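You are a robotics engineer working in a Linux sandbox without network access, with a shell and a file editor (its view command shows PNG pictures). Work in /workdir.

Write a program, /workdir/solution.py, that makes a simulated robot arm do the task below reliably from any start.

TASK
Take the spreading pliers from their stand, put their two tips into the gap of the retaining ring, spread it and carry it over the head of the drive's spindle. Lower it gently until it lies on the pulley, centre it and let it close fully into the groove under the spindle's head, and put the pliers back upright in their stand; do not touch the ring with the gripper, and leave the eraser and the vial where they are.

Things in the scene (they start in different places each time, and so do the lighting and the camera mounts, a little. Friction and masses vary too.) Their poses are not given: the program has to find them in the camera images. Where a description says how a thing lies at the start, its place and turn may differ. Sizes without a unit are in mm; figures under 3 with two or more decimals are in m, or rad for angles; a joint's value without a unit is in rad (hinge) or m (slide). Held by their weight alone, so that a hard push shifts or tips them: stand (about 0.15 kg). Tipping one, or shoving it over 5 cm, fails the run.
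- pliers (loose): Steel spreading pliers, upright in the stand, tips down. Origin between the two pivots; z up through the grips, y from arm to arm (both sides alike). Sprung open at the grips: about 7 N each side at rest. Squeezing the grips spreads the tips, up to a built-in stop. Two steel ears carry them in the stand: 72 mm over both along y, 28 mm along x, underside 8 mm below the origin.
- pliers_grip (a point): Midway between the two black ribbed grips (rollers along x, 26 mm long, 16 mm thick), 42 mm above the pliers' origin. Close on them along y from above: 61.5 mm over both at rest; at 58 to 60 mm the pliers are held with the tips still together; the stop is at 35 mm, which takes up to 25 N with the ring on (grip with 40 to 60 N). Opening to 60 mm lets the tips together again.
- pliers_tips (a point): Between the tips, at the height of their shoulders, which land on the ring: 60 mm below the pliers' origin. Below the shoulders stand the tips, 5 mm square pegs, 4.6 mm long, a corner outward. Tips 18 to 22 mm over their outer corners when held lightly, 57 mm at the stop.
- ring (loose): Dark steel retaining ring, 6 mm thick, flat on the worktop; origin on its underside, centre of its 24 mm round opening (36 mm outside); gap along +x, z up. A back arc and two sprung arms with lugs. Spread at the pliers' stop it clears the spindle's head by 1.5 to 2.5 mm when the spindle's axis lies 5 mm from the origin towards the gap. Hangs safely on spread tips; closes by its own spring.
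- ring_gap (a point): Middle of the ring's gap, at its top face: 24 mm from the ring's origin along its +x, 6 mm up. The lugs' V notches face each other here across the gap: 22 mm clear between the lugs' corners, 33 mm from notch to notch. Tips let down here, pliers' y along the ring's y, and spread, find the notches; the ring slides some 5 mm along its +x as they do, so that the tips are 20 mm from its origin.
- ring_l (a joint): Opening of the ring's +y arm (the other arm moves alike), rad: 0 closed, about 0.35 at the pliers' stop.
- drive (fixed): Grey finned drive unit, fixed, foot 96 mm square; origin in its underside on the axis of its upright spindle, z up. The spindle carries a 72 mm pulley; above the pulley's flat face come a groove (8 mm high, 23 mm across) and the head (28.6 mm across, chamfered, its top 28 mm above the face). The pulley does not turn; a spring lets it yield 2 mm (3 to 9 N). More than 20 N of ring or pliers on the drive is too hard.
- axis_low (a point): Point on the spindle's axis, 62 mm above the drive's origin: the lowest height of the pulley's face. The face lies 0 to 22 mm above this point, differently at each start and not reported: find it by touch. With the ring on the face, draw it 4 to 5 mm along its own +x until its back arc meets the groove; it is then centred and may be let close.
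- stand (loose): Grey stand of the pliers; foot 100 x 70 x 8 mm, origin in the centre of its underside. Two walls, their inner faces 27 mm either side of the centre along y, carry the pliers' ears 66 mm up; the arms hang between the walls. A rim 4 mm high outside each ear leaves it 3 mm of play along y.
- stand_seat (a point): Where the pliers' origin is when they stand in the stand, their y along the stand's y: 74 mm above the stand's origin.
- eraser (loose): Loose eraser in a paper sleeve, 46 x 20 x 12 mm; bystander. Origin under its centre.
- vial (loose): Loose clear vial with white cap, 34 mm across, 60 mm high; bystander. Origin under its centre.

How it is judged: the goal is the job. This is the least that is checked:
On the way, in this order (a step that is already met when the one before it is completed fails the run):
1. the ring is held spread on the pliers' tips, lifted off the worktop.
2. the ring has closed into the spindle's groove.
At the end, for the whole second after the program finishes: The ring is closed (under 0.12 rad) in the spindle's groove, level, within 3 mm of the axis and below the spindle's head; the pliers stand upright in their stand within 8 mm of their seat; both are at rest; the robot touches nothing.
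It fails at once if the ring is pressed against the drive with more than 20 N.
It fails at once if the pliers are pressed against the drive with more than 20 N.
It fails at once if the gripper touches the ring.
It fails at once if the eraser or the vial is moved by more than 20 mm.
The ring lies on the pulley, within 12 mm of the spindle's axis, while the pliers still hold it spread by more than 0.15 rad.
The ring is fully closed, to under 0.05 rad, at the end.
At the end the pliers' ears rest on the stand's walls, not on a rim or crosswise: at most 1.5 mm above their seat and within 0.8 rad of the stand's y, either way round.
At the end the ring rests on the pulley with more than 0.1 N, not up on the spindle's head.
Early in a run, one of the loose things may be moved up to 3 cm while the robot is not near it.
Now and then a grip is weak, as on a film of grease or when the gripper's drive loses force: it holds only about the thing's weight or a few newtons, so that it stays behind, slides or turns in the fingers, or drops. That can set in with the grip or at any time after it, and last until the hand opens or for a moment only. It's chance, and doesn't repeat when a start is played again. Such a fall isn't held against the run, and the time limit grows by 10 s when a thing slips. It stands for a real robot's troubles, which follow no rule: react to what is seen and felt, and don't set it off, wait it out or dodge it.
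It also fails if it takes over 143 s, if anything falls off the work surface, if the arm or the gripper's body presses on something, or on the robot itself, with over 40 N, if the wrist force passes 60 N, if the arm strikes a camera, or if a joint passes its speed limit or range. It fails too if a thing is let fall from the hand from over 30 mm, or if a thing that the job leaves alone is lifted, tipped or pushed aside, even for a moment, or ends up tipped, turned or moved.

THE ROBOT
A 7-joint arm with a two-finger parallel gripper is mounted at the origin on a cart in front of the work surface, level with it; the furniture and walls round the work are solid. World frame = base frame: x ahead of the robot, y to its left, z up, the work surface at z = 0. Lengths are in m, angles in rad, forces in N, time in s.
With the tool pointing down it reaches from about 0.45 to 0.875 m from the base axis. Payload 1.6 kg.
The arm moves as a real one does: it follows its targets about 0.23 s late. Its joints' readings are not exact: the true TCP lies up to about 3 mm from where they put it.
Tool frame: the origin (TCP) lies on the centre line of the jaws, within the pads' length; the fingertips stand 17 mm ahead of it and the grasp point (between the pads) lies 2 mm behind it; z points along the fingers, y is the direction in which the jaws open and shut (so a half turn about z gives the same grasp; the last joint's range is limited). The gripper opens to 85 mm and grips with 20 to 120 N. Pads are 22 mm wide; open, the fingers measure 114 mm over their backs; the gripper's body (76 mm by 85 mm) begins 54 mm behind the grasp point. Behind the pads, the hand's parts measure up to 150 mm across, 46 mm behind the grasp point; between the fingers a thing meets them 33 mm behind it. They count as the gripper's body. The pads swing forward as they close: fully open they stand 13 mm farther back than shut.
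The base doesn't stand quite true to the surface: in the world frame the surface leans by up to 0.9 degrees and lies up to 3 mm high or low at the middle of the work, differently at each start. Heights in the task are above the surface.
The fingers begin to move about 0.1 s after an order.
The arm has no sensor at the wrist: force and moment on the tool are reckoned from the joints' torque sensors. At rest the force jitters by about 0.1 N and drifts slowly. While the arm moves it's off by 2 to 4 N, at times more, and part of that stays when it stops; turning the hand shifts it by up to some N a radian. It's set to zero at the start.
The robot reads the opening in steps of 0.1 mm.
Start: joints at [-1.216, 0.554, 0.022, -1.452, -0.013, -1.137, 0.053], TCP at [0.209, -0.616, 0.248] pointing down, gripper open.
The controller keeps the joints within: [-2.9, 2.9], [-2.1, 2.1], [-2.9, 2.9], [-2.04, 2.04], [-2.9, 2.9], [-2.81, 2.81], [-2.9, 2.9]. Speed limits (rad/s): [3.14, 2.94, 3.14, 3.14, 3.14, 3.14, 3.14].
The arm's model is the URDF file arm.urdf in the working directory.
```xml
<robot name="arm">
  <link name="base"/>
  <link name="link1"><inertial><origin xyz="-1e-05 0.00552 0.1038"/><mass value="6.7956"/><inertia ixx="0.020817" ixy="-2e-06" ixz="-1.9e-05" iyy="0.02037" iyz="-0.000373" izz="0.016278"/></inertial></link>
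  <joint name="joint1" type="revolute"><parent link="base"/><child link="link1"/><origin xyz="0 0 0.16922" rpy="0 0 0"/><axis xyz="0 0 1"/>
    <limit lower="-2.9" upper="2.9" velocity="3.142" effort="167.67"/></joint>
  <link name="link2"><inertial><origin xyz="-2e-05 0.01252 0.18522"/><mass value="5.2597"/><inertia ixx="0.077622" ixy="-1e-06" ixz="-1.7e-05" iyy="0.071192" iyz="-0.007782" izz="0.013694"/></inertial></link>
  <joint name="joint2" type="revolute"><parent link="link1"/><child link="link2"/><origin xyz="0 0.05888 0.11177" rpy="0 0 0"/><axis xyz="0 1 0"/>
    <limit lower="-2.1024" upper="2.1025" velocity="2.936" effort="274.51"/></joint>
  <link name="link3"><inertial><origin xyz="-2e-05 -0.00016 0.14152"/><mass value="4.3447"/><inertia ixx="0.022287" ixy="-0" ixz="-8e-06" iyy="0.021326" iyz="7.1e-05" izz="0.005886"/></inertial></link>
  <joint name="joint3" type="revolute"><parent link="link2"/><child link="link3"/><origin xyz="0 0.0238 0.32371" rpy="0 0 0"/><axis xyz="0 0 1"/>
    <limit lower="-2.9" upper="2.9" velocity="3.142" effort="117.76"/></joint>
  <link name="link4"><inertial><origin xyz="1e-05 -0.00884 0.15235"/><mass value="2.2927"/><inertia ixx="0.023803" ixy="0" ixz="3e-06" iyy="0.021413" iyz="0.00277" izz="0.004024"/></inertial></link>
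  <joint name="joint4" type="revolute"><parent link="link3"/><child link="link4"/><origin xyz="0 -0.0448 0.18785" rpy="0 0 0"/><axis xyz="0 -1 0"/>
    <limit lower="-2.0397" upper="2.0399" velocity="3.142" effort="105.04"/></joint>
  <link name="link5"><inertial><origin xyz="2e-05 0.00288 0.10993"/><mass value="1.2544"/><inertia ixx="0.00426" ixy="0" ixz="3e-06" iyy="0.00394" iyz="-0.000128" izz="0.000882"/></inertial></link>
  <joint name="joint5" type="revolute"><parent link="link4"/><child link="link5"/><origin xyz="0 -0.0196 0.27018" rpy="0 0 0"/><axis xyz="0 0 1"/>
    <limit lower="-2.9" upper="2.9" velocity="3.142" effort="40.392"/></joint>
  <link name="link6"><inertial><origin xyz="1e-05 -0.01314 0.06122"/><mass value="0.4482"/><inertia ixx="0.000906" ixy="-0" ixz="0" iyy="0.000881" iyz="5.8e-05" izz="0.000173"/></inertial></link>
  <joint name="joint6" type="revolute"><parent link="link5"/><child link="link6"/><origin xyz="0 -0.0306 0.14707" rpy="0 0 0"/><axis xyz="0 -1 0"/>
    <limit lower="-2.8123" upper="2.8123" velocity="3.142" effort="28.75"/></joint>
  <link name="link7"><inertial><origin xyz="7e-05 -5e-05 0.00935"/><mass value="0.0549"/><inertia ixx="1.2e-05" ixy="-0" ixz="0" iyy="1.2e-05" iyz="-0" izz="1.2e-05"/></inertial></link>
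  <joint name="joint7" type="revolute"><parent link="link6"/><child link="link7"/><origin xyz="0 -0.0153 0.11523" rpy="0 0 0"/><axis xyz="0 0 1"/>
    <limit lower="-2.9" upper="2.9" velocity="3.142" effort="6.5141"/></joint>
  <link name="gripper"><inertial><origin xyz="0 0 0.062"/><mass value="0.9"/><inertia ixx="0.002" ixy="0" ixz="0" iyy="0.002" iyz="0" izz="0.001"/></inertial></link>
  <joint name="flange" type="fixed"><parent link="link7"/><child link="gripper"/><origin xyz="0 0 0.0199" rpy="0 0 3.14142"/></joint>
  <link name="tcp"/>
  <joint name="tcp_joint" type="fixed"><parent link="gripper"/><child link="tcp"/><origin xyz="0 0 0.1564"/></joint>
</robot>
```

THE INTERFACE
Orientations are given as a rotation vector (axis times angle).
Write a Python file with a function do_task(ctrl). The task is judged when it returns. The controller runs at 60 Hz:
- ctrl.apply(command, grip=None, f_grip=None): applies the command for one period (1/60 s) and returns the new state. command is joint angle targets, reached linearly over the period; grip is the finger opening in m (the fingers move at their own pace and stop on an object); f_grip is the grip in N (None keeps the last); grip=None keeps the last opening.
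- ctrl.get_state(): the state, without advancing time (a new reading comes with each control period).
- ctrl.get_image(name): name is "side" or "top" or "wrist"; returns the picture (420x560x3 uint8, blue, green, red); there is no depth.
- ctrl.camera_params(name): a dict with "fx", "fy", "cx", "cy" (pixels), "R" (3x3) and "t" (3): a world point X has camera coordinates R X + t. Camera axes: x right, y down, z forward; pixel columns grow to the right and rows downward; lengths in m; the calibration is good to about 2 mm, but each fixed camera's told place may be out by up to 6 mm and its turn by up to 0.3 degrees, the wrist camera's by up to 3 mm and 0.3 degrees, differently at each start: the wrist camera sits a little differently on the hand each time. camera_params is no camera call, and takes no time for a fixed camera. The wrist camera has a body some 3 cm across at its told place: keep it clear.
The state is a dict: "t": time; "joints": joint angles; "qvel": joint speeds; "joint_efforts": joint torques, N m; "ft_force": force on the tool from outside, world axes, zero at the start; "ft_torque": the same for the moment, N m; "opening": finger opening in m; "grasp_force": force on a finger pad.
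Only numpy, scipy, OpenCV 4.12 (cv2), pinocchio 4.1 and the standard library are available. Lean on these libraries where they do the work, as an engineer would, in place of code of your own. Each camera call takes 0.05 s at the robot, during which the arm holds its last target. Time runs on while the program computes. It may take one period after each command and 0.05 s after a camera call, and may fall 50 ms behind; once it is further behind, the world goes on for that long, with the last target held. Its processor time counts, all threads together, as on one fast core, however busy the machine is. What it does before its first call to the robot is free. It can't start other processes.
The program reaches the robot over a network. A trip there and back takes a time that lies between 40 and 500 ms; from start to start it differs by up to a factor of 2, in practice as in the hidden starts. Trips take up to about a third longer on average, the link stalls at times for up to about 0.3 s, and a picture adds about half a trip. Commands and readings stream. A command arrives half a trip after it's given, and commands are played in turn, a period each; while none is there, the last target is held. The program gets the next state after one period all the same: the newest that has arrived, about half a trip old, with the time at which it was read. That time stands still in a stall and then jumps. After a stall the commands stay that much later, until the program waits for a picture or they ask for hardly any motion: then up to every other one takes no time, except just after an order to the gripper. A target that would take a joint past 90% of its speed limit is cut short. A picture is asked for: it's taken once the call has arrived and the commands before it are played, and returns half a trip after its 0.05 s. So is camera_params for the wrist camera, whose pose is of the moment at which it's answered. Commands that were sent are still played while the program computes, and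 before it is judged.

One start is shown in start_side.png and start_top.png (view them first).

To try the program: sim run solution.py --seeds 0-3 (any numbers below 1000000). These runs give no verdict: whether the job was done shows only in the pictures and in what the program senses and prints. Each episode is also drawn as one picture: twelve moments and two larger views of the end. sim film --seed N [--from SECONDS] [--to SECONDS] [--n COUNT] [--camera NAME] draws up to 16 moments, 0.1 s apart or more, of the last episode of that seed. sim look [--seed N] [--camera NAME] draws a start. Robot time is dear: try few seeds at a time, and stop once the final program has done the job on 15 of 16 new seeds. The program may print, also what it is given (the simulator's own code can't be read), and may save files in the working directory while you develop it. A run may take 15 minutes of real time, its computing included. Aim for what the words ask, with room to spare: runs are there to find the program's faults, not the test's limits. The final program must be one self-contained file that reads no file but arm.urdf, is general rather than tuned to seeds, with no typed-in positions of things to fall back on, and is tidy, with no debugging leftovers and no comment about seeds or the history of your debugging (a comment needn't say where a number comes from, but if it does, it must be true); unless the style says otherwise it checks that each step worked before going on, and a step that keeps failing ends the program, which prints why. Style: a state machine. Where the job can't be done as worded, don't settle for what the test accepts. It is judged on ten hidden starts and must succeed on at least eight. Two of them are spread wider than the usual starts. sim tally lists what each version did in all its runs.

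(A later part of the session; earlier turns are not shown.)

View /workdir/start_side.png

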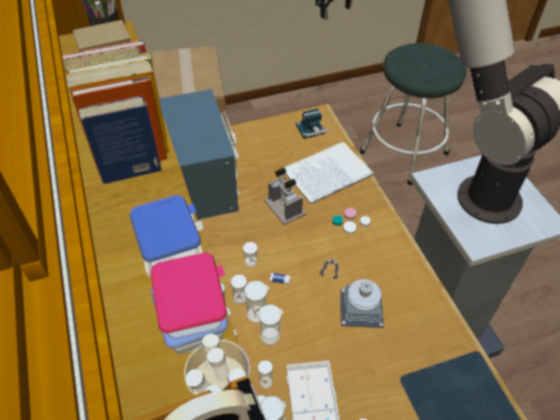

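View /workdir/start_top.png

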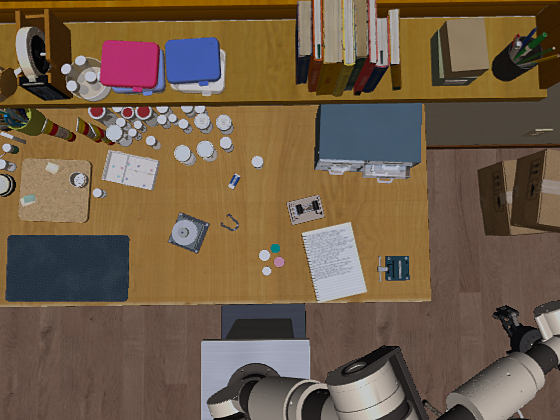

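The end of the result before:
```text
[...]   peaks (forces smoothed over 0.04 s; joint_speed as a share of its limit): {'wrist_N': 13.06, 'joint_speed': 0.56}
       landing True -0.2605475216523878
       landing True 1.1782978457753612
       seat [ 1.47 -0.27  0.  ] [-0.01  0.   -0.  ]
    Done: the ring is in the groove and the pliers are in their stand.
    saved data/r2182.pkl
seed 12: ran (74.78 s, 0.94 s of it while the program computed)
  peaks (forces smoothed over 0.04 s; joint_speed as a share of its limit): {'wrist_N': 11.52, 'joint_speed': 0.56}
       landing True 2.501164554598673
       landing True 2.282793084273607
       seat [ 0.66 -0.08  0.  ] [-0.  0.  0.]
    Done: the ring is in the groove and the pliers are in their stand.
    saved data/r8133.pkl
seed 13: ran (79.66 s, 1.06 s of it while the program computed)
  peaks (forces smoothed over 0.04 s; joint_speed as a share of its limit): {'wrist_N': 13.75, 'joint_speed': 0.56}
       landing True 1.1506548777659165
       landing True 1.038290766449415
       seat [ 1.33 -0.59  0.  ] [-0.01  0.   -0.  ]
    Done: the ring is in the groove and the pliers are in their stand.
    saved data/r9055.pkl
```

```bash
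cd /workdir; sed -n '/^seed 6: /,/saved/p;/^seed 12: /,/saved/p' o.txt; python3 dev/plot.py 8658 "[(40,52),(52,70)]"; cp m2.png m.png; python3 dev/plot.py 8133 "[(40,60),(62,74)]"
```

View /workdir/m.png

View /workdir/m2.png

```text
seed 6: ran (85.74 s, 0.86 s of it while the program computed)
  peaks (forces smoothed over 0.04 s; joint_speed as a share of its limit): {'wrist_N': 12.37, 'joint_speed': 0.56}
  printed:
       0.2 s  survey
       0.2 s  measure_spindle
      10.8 s  take_pliers
       pliers [ -0.43  -0.44 -35.12  -7.45  -8.3   -1.83] 0.74 58.6 7.2
      20.6 s  find_ring
       pliers [ -0.33  -0.29 -34.72  -4.7   -9.06  -0.29] 0.73 58.6 7.1
      27.4 s  insert_tips
       pliers [ -0.13  -0.28 -34.46  -5.65  -1.29  -2.59] 0.71 58.6 7.1
       pliers [ -0.24  -0.26 -34.5   -5.13 -12.09   0.7 ] 0.66 58.6 8.1
       miss [-0.55 -0.23  1.18]
      35.4 s  spread_ring
       pliers [ -0.12  -0.57 -34.37  -6.92  -6.48  -2.41] 0.72 32.0 49.7
       ring [   22.36    -1.01  -106.53     6.93     6.46 -3141.05   320.12] 0.98
      39.8 s  align_ring
       pliers [ -0.18  -0.54 -34.52  -8.6   -6.06  -2.25] 0.68 32.0 49.7
       ring [   22.26    -1.03  -106.7      8.62     6.04 -3140.08   321.44] 0.95
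       miss [ 0.24  0.4  33.08]
      43.6 s  lower_ring
       landing True 3.229477597200825
       pliers [ -0.22  -0.59 -34.54  -8.53  -5.62  -3.34] 0.72 32.0 49.7
       ring [  21.78   -1.22 -106.68    8.55    5.6  3140.66  331.5 ] 0.95
              failed: the ring stops short of the pulley
      49.6 s  align_ring
       pliers [ -0.16  -0.53 -34.5   -8.51  -6.68  -1.45] 0.72 32.0 49.7
       ring [   22.17    -1.02  -106.65     8.52     6.66 -3140.84   323.26] 0.97
       miss [ 0.13  0.37 33.09]
      53.2 s  lower_ring
       landing True 2.3661365462119557
       pliers [ -0.48  -0.59 -34.5   -9.08   1.27  -2.76] 0.72 32.0 49.7
       ring [  21.05   -1.24 -106.77    9.09   -1.29 3141.19  333.46] 0.94
      59.8 s  centre_ring
       pliers [ -0.    -0.49 -34.34 -12.72  -1.65   1.13] 0.59 32.0 49.7
       groove [ 0.35 -0.33  0.  ] 0.33830099538231856
      62.0 s  close_ring
       pliers [ -0.28  -0.28 -34.61  -5.89  -8.43   0.12] 0.65 58.5 7.1
       groove [-0.41  0.16  0.  ] 0.014218289955467523
      65.8 s  withdraw_tips
       pliers [ -0.28  -0.28 -34.61  -5.21  -8.48   0.1 ] 0.76 58.5 7.1
       groove [-0.45  0.16  0.  ] 0.010152798371816292
      68.1 s  return_pliers
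       pliers [ -0.47  -0.44 -35.09  -7.18  -7.39  -0.22] 0.73 58.5 7.1
       landing True 0.7375410965795443
      81.2 s  release_pliers
       seat [ 0.88 -0.09  0.  ] [-0.01  0.    0.  ]
    Done: the ring is in the groove and the pliers are in their stand.
    saved data/r8658.pkl
seed 12: ran (74.78 s, 0.94 s of it while the program computed)
  peaks (forces smoothed over 0.04 s; joint_speed as a share of its limit): {'wrist_N': 11.52, 'joint_speed': 0.56}
  printed:
       0.2 s  survey
       0.2 s  measure_spindle
      11.4 s  take_pliers
       pliers [ -0.57   0.24 -34.09   9.19   7.29  -5.42] 0.75 58.6 7.2
      21.2 s  find_ring
       pliers [ -0.82   0.3  -34.35  10.74   7.05  -6.05] 0.74 58.6 7.2
      25.8 s  insert_tips
       pliers [ -0.73   0.31 -34.07  10.33  17.    -6.41] 0.7 58.6 7.2
       pliers [ -0.92   0.3  -34.16   8.97  12.36  -5.06] 0.66 58.6 8.3
       miss [-0.3   0.07  1.24]
      34.0 s  spread_ring
       pliers [ -0.77   0.5  -34.11  17.58   8.35  -6.38] 0.73 32.0 49.7
       ring [  20.68    1.62 -106.58  -17.63   -8.32 3138.01  320.99] 0.97
      38.6 s  align_ring
       pliers [ -0.74   0.5  -34.08  16.7   10.19  -6.08] 0.71 32.0 49.7
       ring [  20.54    1.61 -106.59  -16.71  -10.16 3137.27  323.14] 0.95
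       miss [ 0.01  0.04 33.04]
      43.7 s  lower_ring
       landing True 2.501164554598673
       pliers [ -0.68   0.48 -34.09  17.43   9.49  -7.27] 0.71 32.0 49.7
       ring [  20.35    1.46 -106.54  -17.45   -9.44 3137.06  331.59] 0.93
      50.5 s  centre_ring
       pliers [ -0.53   0.57 -33.93  13.14  14.05  -4.58] 0.59 32.0 49.7
       groove [0.42 0.08 0.  ] 0.33809692894545584
      52.8 s  close_ring
       pliers [ -0.81   0.26 -34.25   8.73   9.55  -5.44] 0.68 58.5 7.1
       groove [-0.41 -0.42  0.  ] 0.014421001098355367
      56.7 s  withdraw_tips
       pliers [ -0.78   0.29 -34.17  10.39   7.8   -6.59] 0.77 58.5 7.1
       groove [-0.42 -0.47  0.  ] 0.011277937289270602
      59.6 s  return_pliers
       pliers [ -0.59   0.25 -34.14   9.33   7.92  -5.28] 0.75 58.5 7.2
       landing True 2.282793084273607
      70.0 s  release_pliers
       seat [ 0.66 -0.08  0.  ] [-0.  0.  0.]
    Done: the ring is in the groove and the pliers are in their stand.
    saved data/r8133.pkl
```

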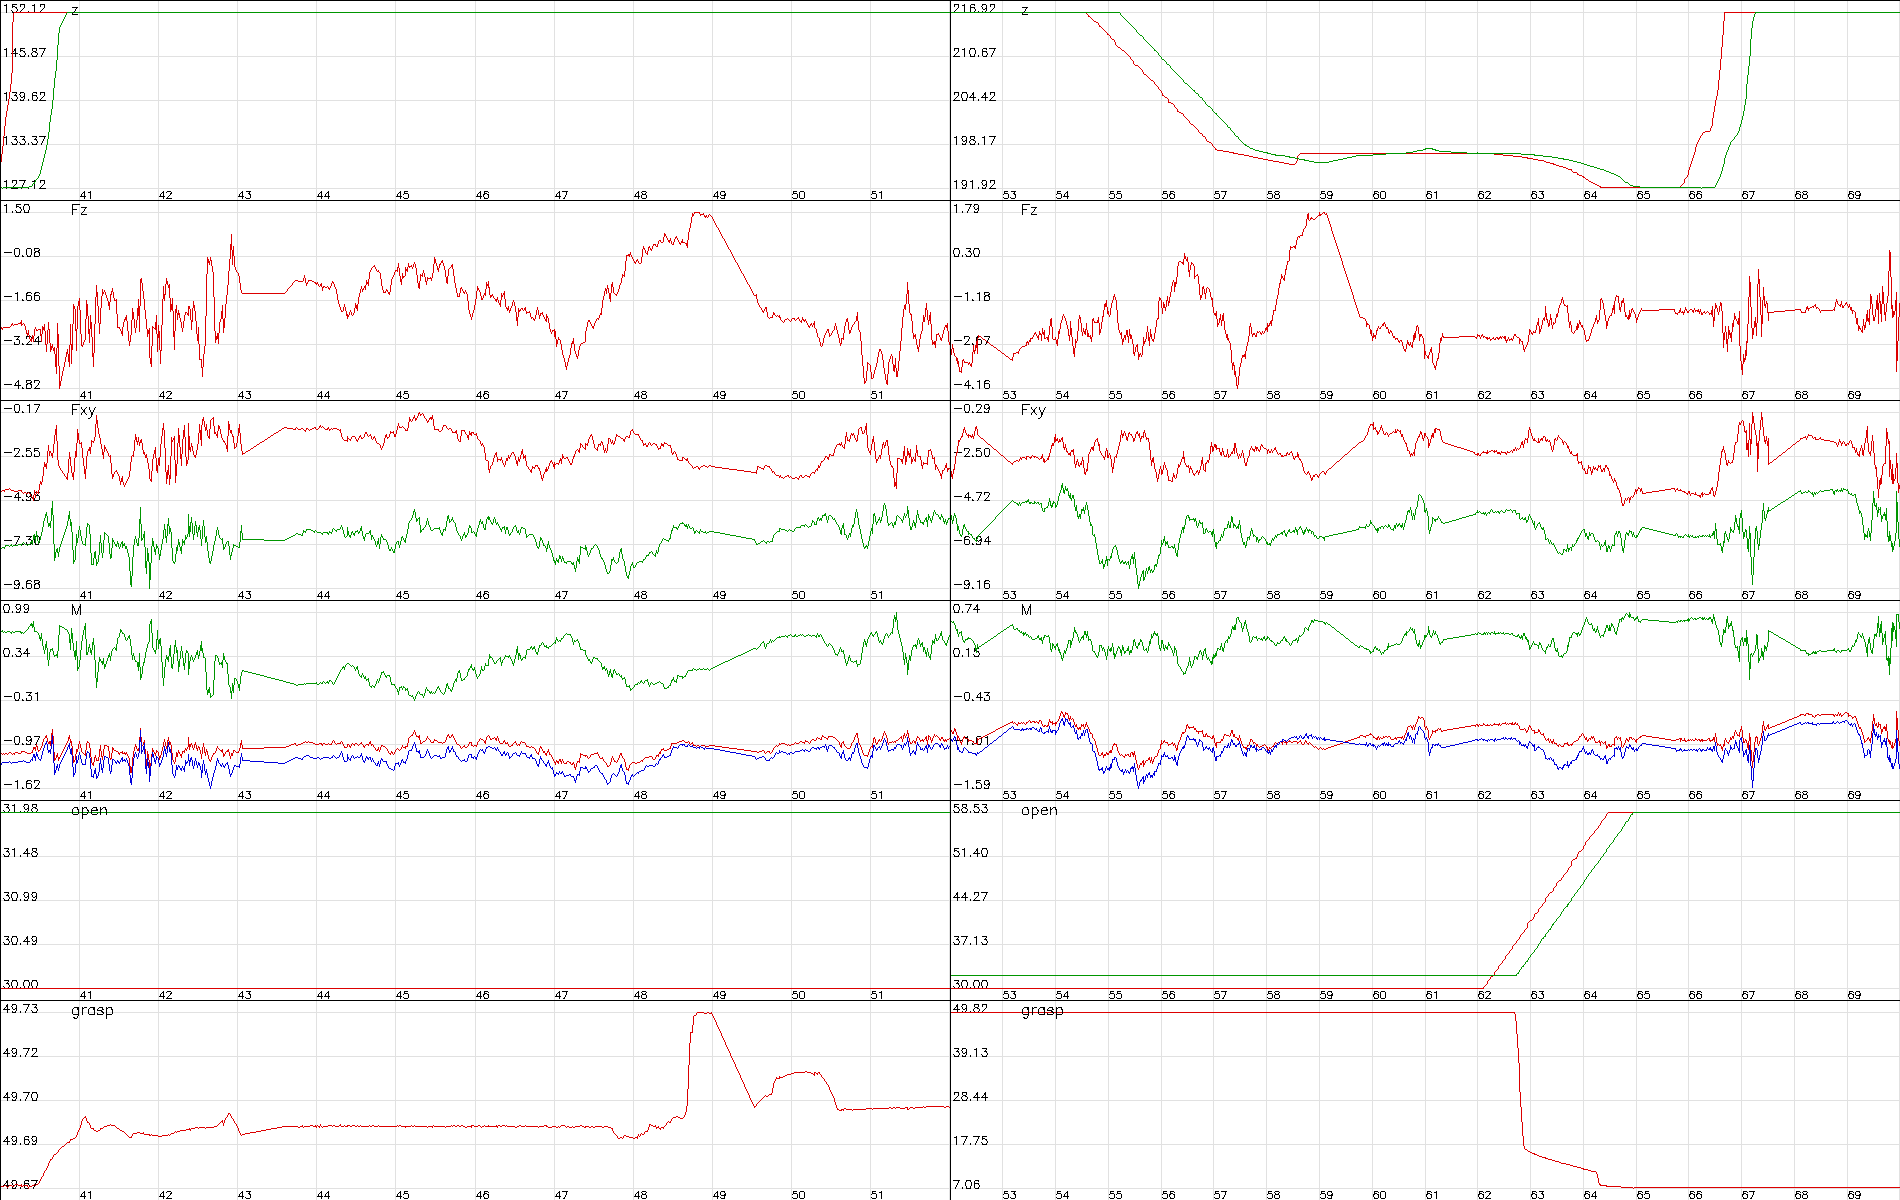

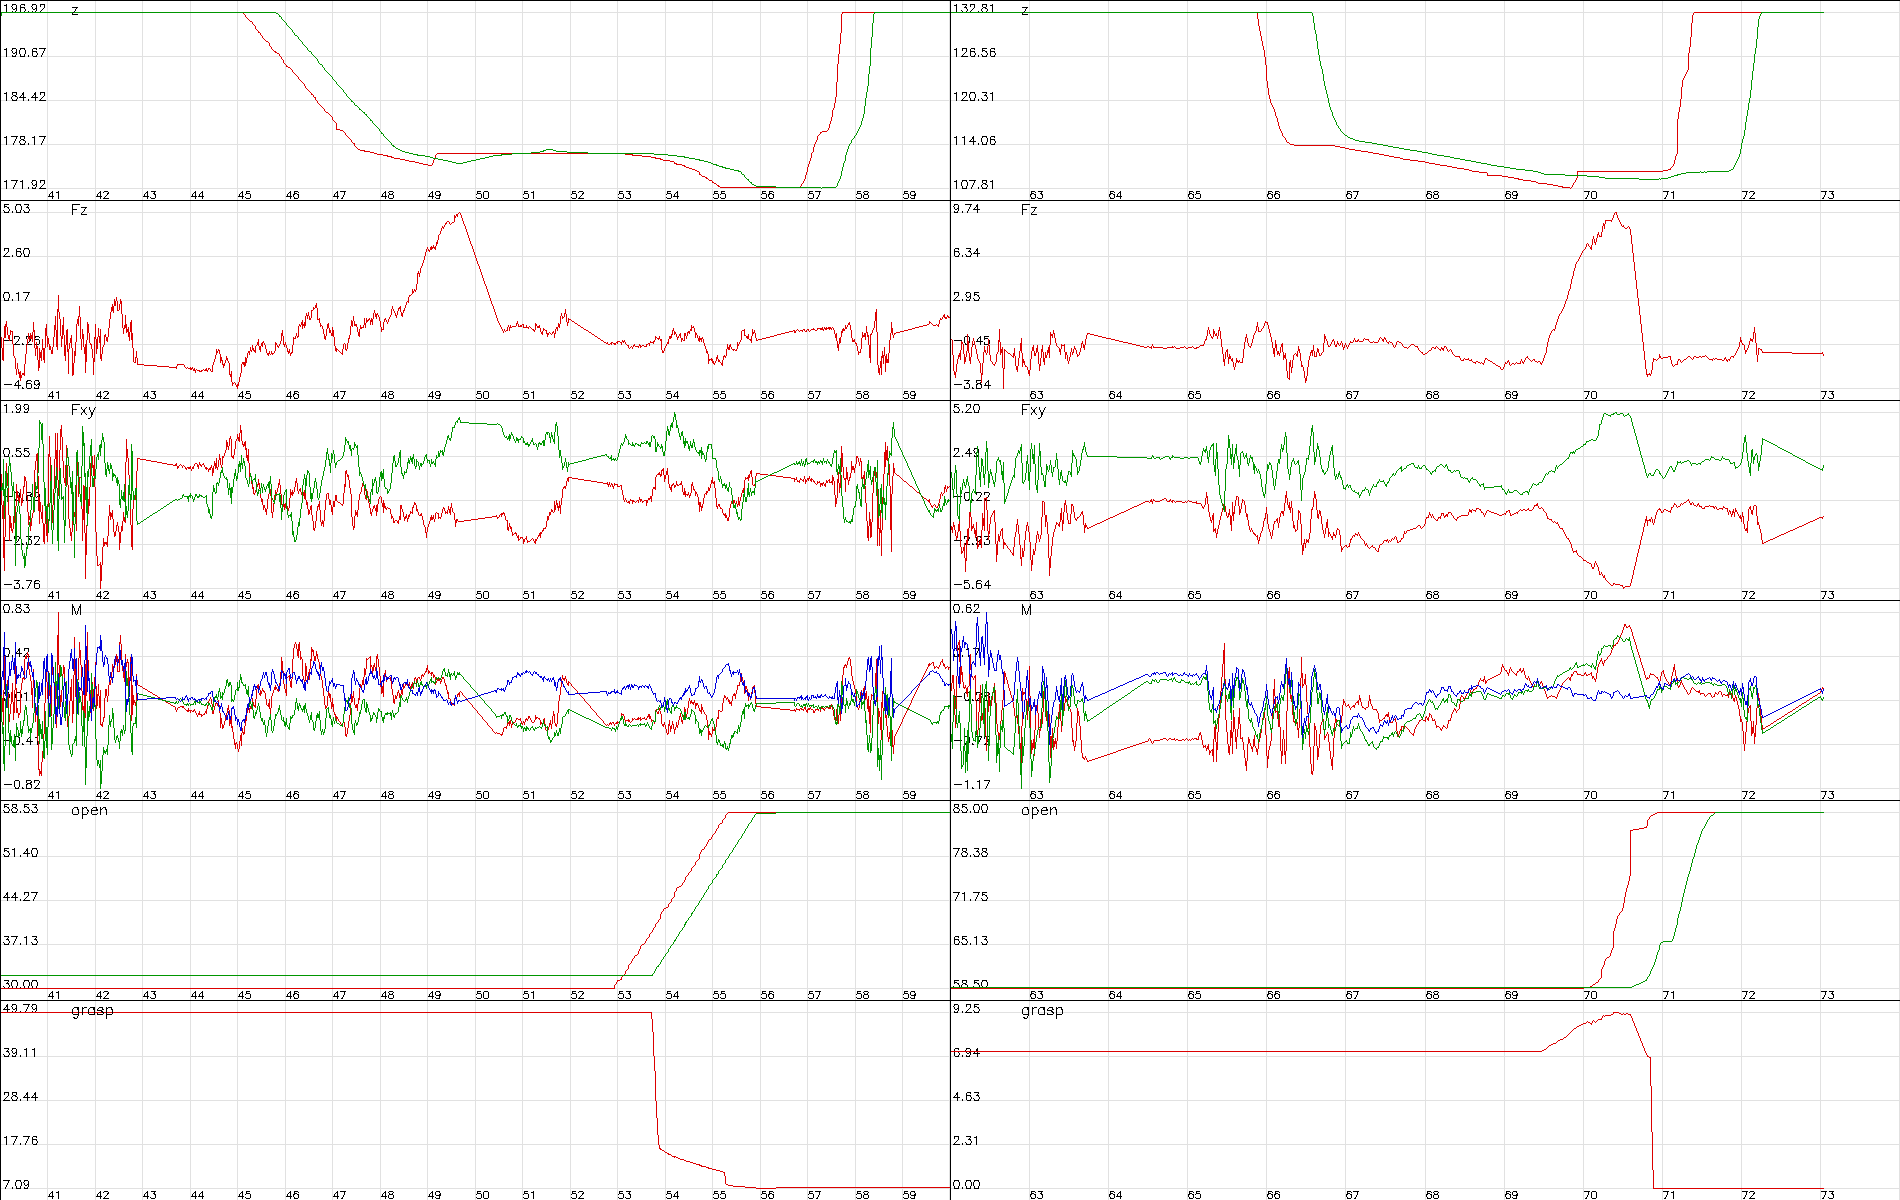

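```bash
cd /workdir; mkdir -p data/top; for s in $(seq 1000 1099); do f=$(sim look --seed $s --camera top | awk '{print $2}'); cp $f data/top/$s.png; done
cat > dev/t4.py <<'E'
from part1 import *; from show import *; import glob
np.set_printoptions(precision=3,suppress=True,linewidth=200)
lens={'fx': 481.83, 'fy': 481.83, 'cx': 279.68, 'cy': 206.39}
cam=pin.SE3(np.array([[0.0027,-1,-0.0068],[-0.9981,-0.0023,-0.0609],[0.0609,0.0069,-0.9981]]),np.array([-0.0464,0.564,1.3783])).inverse()
def f(v): return [v.search(L,(.3,-.45),(.85,.5),np.radians(np.arange(0,per,12)),2*MM) for L,per in((DRIVE_LAYERS,90),(STAND_LAYERS,180),(RING_LAYERS,360))]
for n in glob.glob('data/r*.pkl'):
    d=pickle.load(open(n,'rb'));p=d['par']['top'];r=f(View(d['ims'][0][2],p,pin.SE3(p['R'],p['t']).inverse()))
    print(n,[np.round(([x[2] for x in d['fits'] if x[1]==k and x[3]>.6][0]-q[0])[:2]*1e3) for k,q in zip(('spindle_edges','stand_edges','ring_edges'),r)],{k:round(min(x[3] for x in d['fits'] if x[1]==k),2) for k in sorted({x[1] for x in d['fits']})}.values())
out=[];R=[]
for n in sorted(glob.glob('data/top/*')):
    im=cv2.imread(n);v=View(im,lens,cam);r=f(v)
    for p,s in r:
        a=np.int32(v.project(np.array([p[:3],p[:3]+.05*heading(p[YAW])])));cv2.line(im,a[0],a[1],(0,0,255))
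    pts=transform(frame(r[2][0]),np.array([(x,y,0) for x in(11,18,25,32,39) for y in range(-36,37,6)])*MM)
    c=lambda p,h:np.linalg.norm(np.maximum(abs(transform(frame(p).inverse(),pts)[:,:2])-h,0),axis=1).min()
    R.append([r[0][1],r[1][1],r[2][1],c(r[1][0],[.025,.045]),c(r[0][0],[.048,.048]),*r[0][0][:2],*r[1][0][:2],*r[2][0][:2]]);out.append(im[130:290,140:380])
R=np.array(R);print(np.sort(R,0)[[0,1,2,3,5,10,50,-2,-1]]);montage(out,8)
E
python3 dev/t4.py | sed 's/np.float64//g'; sim tally | tail -20
```

View /workdir/m.png

```text
data/r9324.pkl [array([-4., -6.]), array([-5., -2.]), array([9., 7.])] dict_values([(0.96), (0.57), (0.88), (0.67), (0.83)])
data/r2251.pkl [array([-1.,  3.]), array([-1.,  0.]), array([-27.,  12.])] dict_values([(0.92), (0.57), (0.89), (0.64), (0.81)])
data/r9055.pkl [array([-7., -1.]), array([-9., -2.]), array([-14., -30.])] dict_values([(0.92), (0.59), (0.89), (0.64), (0.81)])
data/r2182.pkl [array([10.,  0.]), array([8., 0.]), array([-2., 28.])] dict_values([(0.93), (0.57), (0.88), (0.62), (0.94)])
data/r4705.pkl [array([1., 2.]), array([ 1., -0.]), array([-13.,  -7.])] dict_values([(0.95), (0.61), (0.91), (0.63), (0.82)])
data/r7699.pkl [array([-1.,  3.]), array([1., 3.]), array([14.,  6.])] dict_values([(0.95), (0.6), (0.9), (0.64), (0.94)])
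data/r3232.pkl [array([-1.,  7.]), array([0., 5.]), array([22., -3.])] dict_values([(0.96), (0.59), (0.91), (0.61), (0.88)])
data/r8133.pkl [array([-2., -1.]), array([ 1., -5.]), array([-15.,   4.])] dict_values([(0.93), (0.59), (0.92), (0.64), (0.9)])
data/r4556.pkl [array([ 2., -5.]), array([ 3., -6.]), array([ 22., -12.])] dict_values([(0.95), (0.53), (0.9), (0.64), (0.92)])
data/r4455.pkl [array([-4., -6.]), array([-3., -1.]), array([ -3., -19.])] dict_values([(0.94), (0.54), (0.88), (0.62), (0.92)])
data/r624.pkl [array([-3., -6.]), array([-2., -3.]), array([  7., -23.])] dict_values([(0.91), (0.56), (0.88), (0.64), (0.88)])
data/r2199.pkl [array([-6., -2.]), array([-7., -2.]), array([13.,  4.])] dict_values([(0.94), (0.58), (0.9), (0.59), (0.83)])
data/r6852.pkl [array([ 5., -7.]), array([ 4., -8.]), array([ 27., -18.])] dict_values([(0.92), (0.73), (0.81), (0.85)])
data/r8658.pkl [array([ 3., -1.]), array([-2.,  1.]), array([23., -2.])] dict_values([(0.95), (0.59), (0.92), (0.63), (0.89)])
[[ 0.648  0.205  0.343  0.014  0.     0.396  0.092  0.38  -0.398  0.43  -0.102]
 [ 0.681  0.29   0.433  0.016  0.011  0.404  0.102  0.502 -0.36   0.436 -0.086]
 [ 0.687  0.291  0.468  0.026  0.014  0.406  0.108  0.524 -0.346  0.454 -0.08 ]
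 [ 0.688  0.296  0.489  0.028  0.019  0.408  0.122  0.528 -0.318  0.456 -0.076]
 [ 0.691  0.315  0.492  0.03   0.024  0.418  0.136  0.53  -0.308  0.46  -0.074]
 [ 0.7    0.369  0.502  0.039  0.04   0.44   0.154  0.536 -0.276  0.472 -0.054]
 [ 0.73   0.713  0.551  0.116  0.098  0.506  0.23   0.568 -0.172  0.552  0.046]
 [ 0.771  0.802  0.619  0.395  0.316  0.6    0.314  0.686 -0.03   0.656  0.178]
 [ 0.778  0.805  0.64   0.556  0.324  0.61   0.332  0.704 -0.02   0.658  0.19 ]]
version 1, dev/p0.py: 1 runs, on seeds 0; peak wrist force 0 N, highest fall 0 mm, largest shift of a thing to be left alone 0 mm
version 2, dev/p1.py: 1 runs, on seeds 0; peak wrist force 1 N, highest fall 0 mm, largest shift of a thing to be left alone 1 mm
version 3, dev/run.py: 1 runs, on seeds 1; peak wrist force 24 N, highest fall 2 mm, largest shift of a thing to be left alone 1 mm
version 4, dev/run.py: 2 runs, on seeds 2-3; peak wrist force 18 N, highest fall 0 mm, largest shift of a thing to be left alone 1 mm
version 5, dev/run.py: 4 runs, on seeds 0,2,4-5; peak wrist force 19 N, highest fall 0 mm, largest shift of a thing to be left alone 1 mm
version 6, dev/run.py: 8 runs, on seeds 6-13; peak wrist force 14 N, highest fall 0 mm, largest shift of a thing to be left alone 1 mm
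The program as it stands hasn't run.
```

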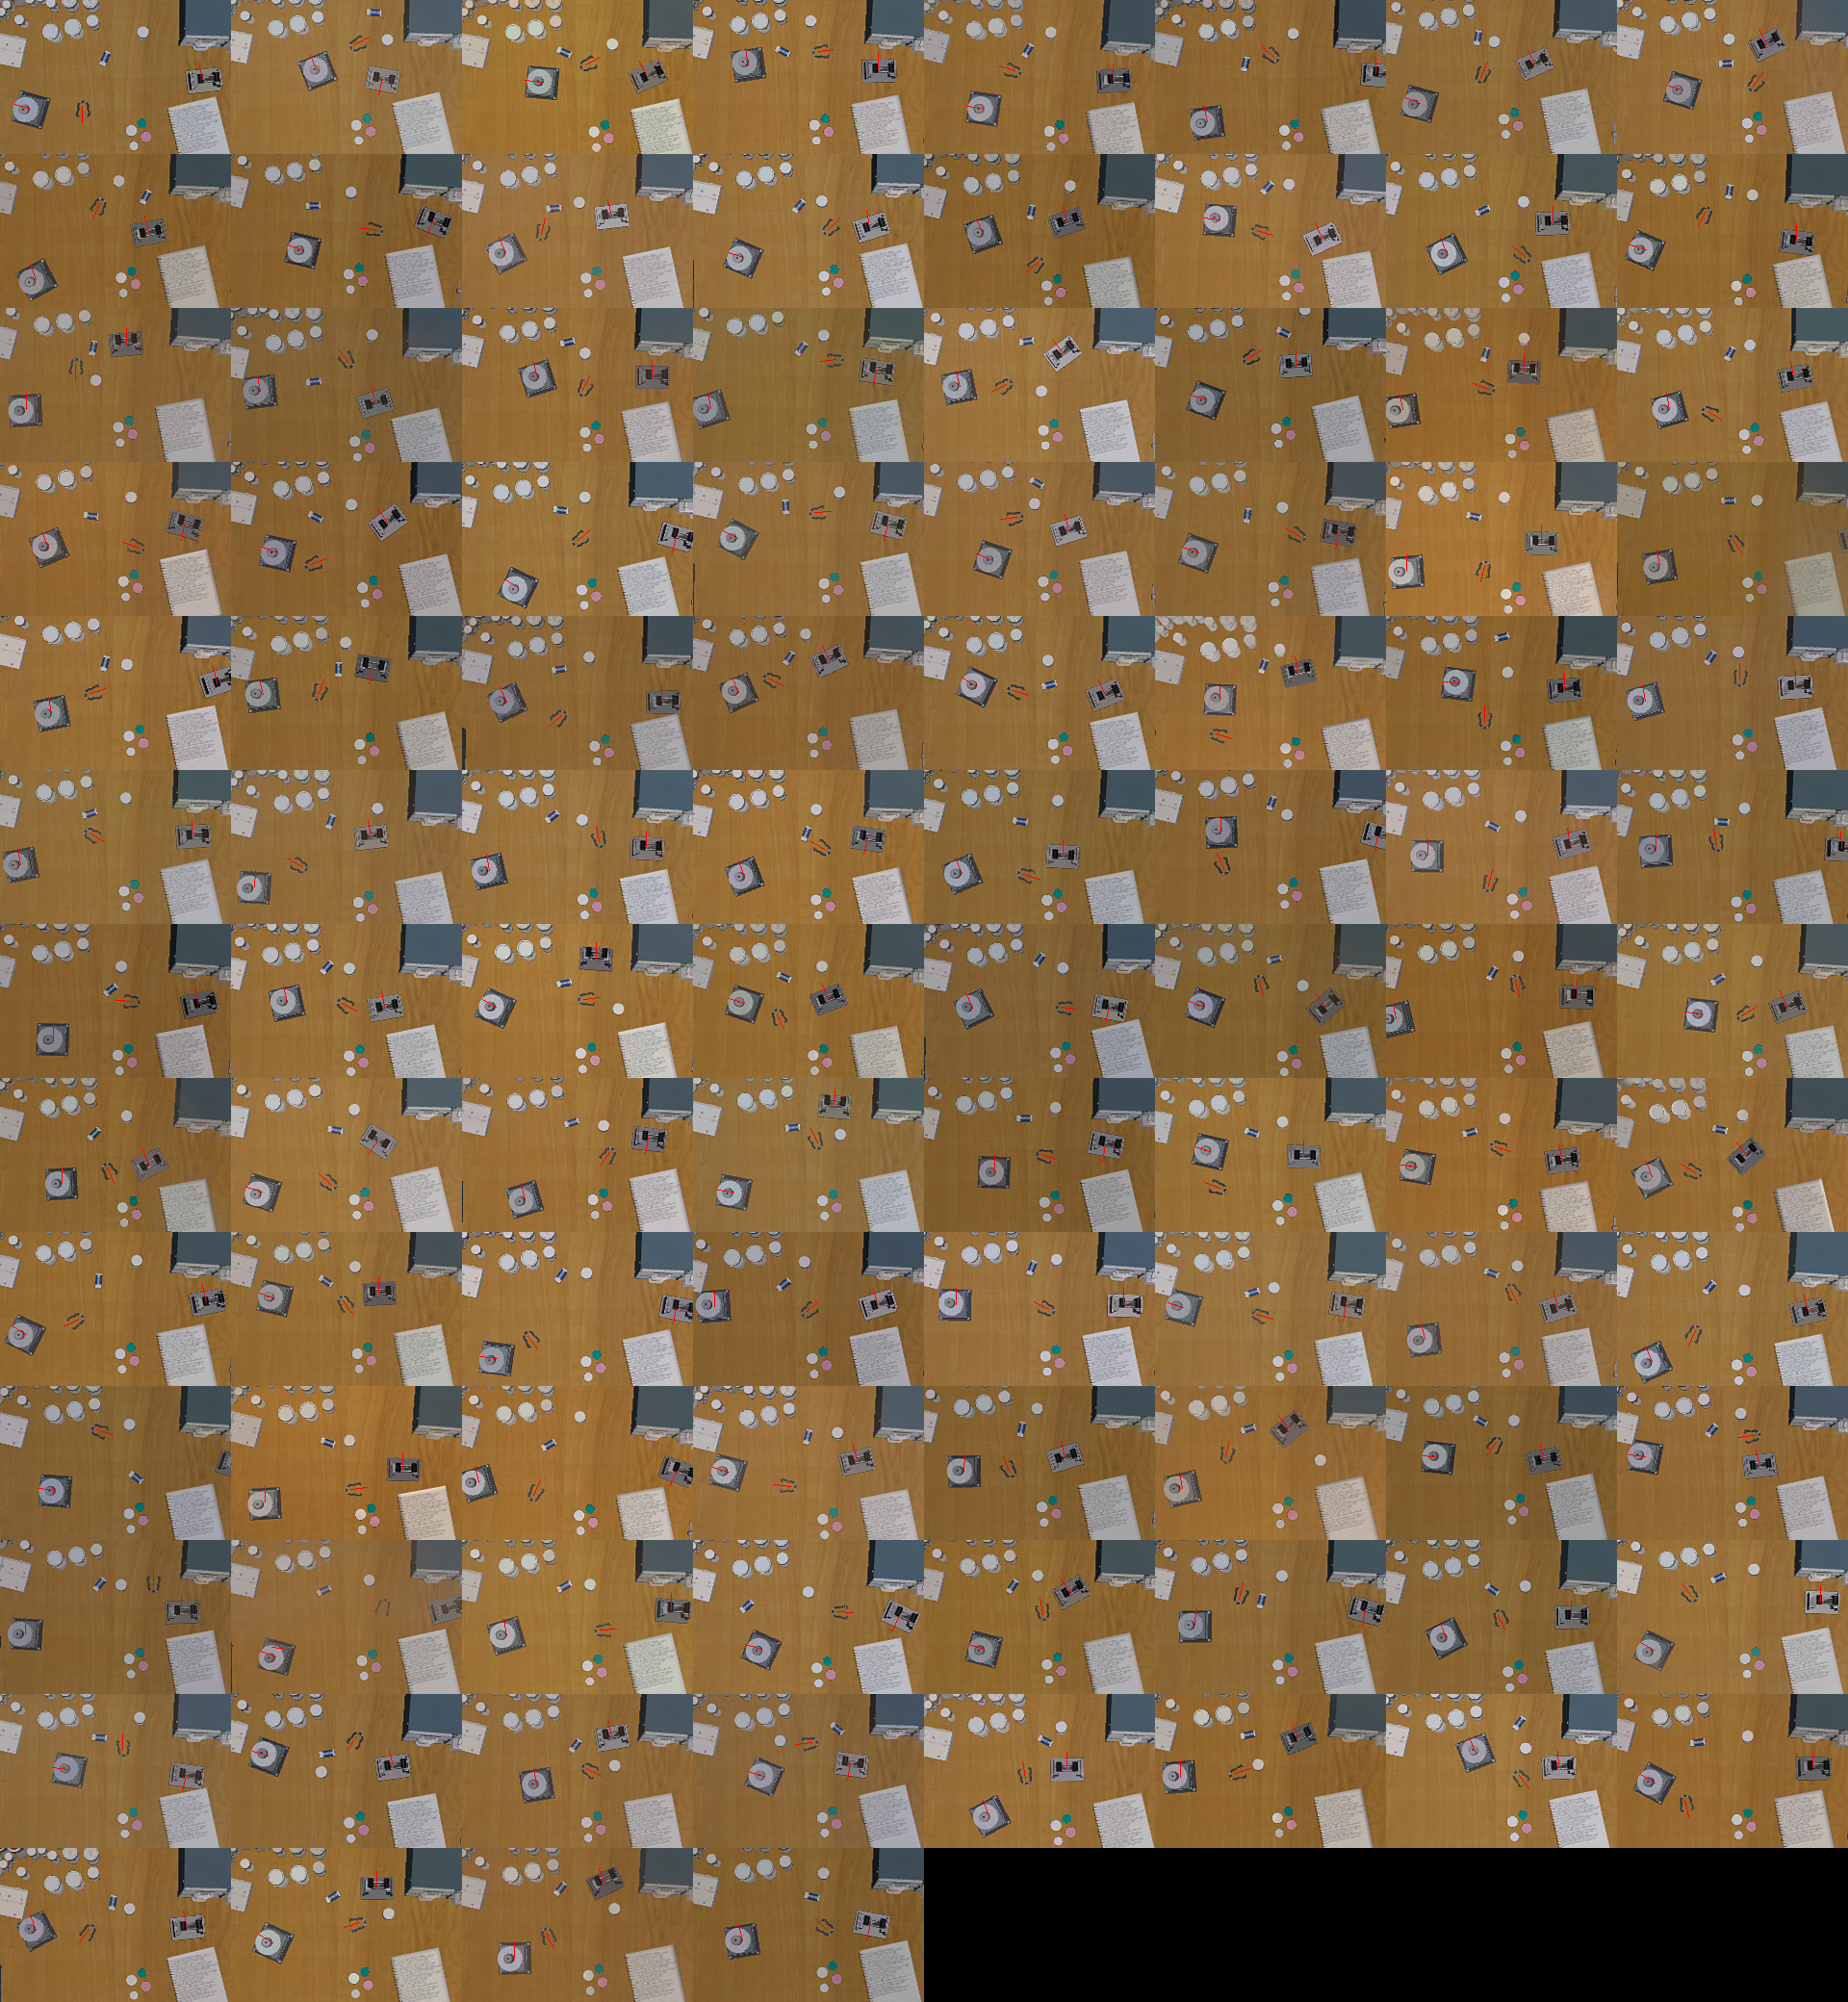

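```bash
cd /workdir; PYTHONPATH=dev python3 - <<'E'
from ed import ed
ed('dev/part1.py','''        self.maps = {"grey": grey,
                     "steel": np.clip(2.5 - 2.5 * red, 0, 1) * np.sqrt(grey),
                     "black": np.clip(1.8 - 4 * np.maximum(red, blue), 0, 1),
''','''        # Dark parts are judged against what is around them, as glare lightens them all alike.
        width = 2 * round(15 * MM * lens["fx"] / camera.translation[Z]) + 1
        darker = cv2.morphologyEx(red, cv2.MORPH_BLACKHAT, np.ones((width, width), np.uint8))
        darkest = cv2.erode(red, np.ones((3 * width, 3 * width), np.uint8))
        self.maps = {"grey": grey,
                     "steel": np.clip(4 * darker - 0.2, 0, 1) * np.sqrt(grey),
                     "black": np.clip(1.4 - 4 * (red - np.minimum(darkest, 0.6)), 0, 1),
''')
E
cat > dev/t5.py <<'E'
exec(open('dev/t4.py').read().split('def f(v)')[0])
R=[];out=[]
for n in sorted(glob.glob('data/top/*')):
    im=cv2.imread(n);row=[]
    for L,per in((DRIVE_LAYERS,90),(STAND_LAYERS,180),(RING_LAYERS,360)):
        v=View(im,lens,cam);a=(L,(.3,-.45),(.85,.5),np.radians(np.arange(0,per,12)),2*MM);p,s=v.search(*a)
        px=np.int32(v.project(p[None,:3])[0])
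        for m in v.maps.values(): cv2.circle(m,px,16 if per==360 else 28,0,-1)
        row+=[s,v.search(*a)[1]]
    R.append([int(n[-8:-4]),*row])
R=np.array(R)
for k in(1,3,5): o=np.argsort(R[:,k]-R[:,k+1])[:5];print(R[o][:,[0,k,k+1]])
for s in [1081,int(R[np.argsort(R[:,3]-R[:,4])[1],0]),int(R[o[1],0])]:
    im=cv2.imread(f'data/top/{s}.png');v=View(im,lens,cam)
    out+=[cv2.resize(x[110:290,130:430],None,fx=1.6,fy=1.6) for x in [im]+[cv2.cvtColor(np.uint8(v.maps[k]*255),cv2.COLOR_GRAY2BGR) for k in('grey','steel','black')]]
montage(out,4)
E
python3 dev/t5.py
```

View /workdir/m.png

```text
[[1069.       0.648    0.512]
 [1079.       0.688    0.515]
 [1092.       0.693    0.517]
 [1037.       0.687    0.511]
 [1058.       0.698    0.519]]
[[1092.       0.688    0.526]
 [1011.       0.544    0.381]
 [1020.       0.601    0.43 ]
 [1043.       0.591    0.413]
 [1031.       0.541    0.361]]
[[1081.       0.411    0.348]
 [1076.       0.617    0.525]
 [1056.       0.566    0.467]
 [1031.       0.566    0.448]
 [1098.       0.568    0.426]]
```

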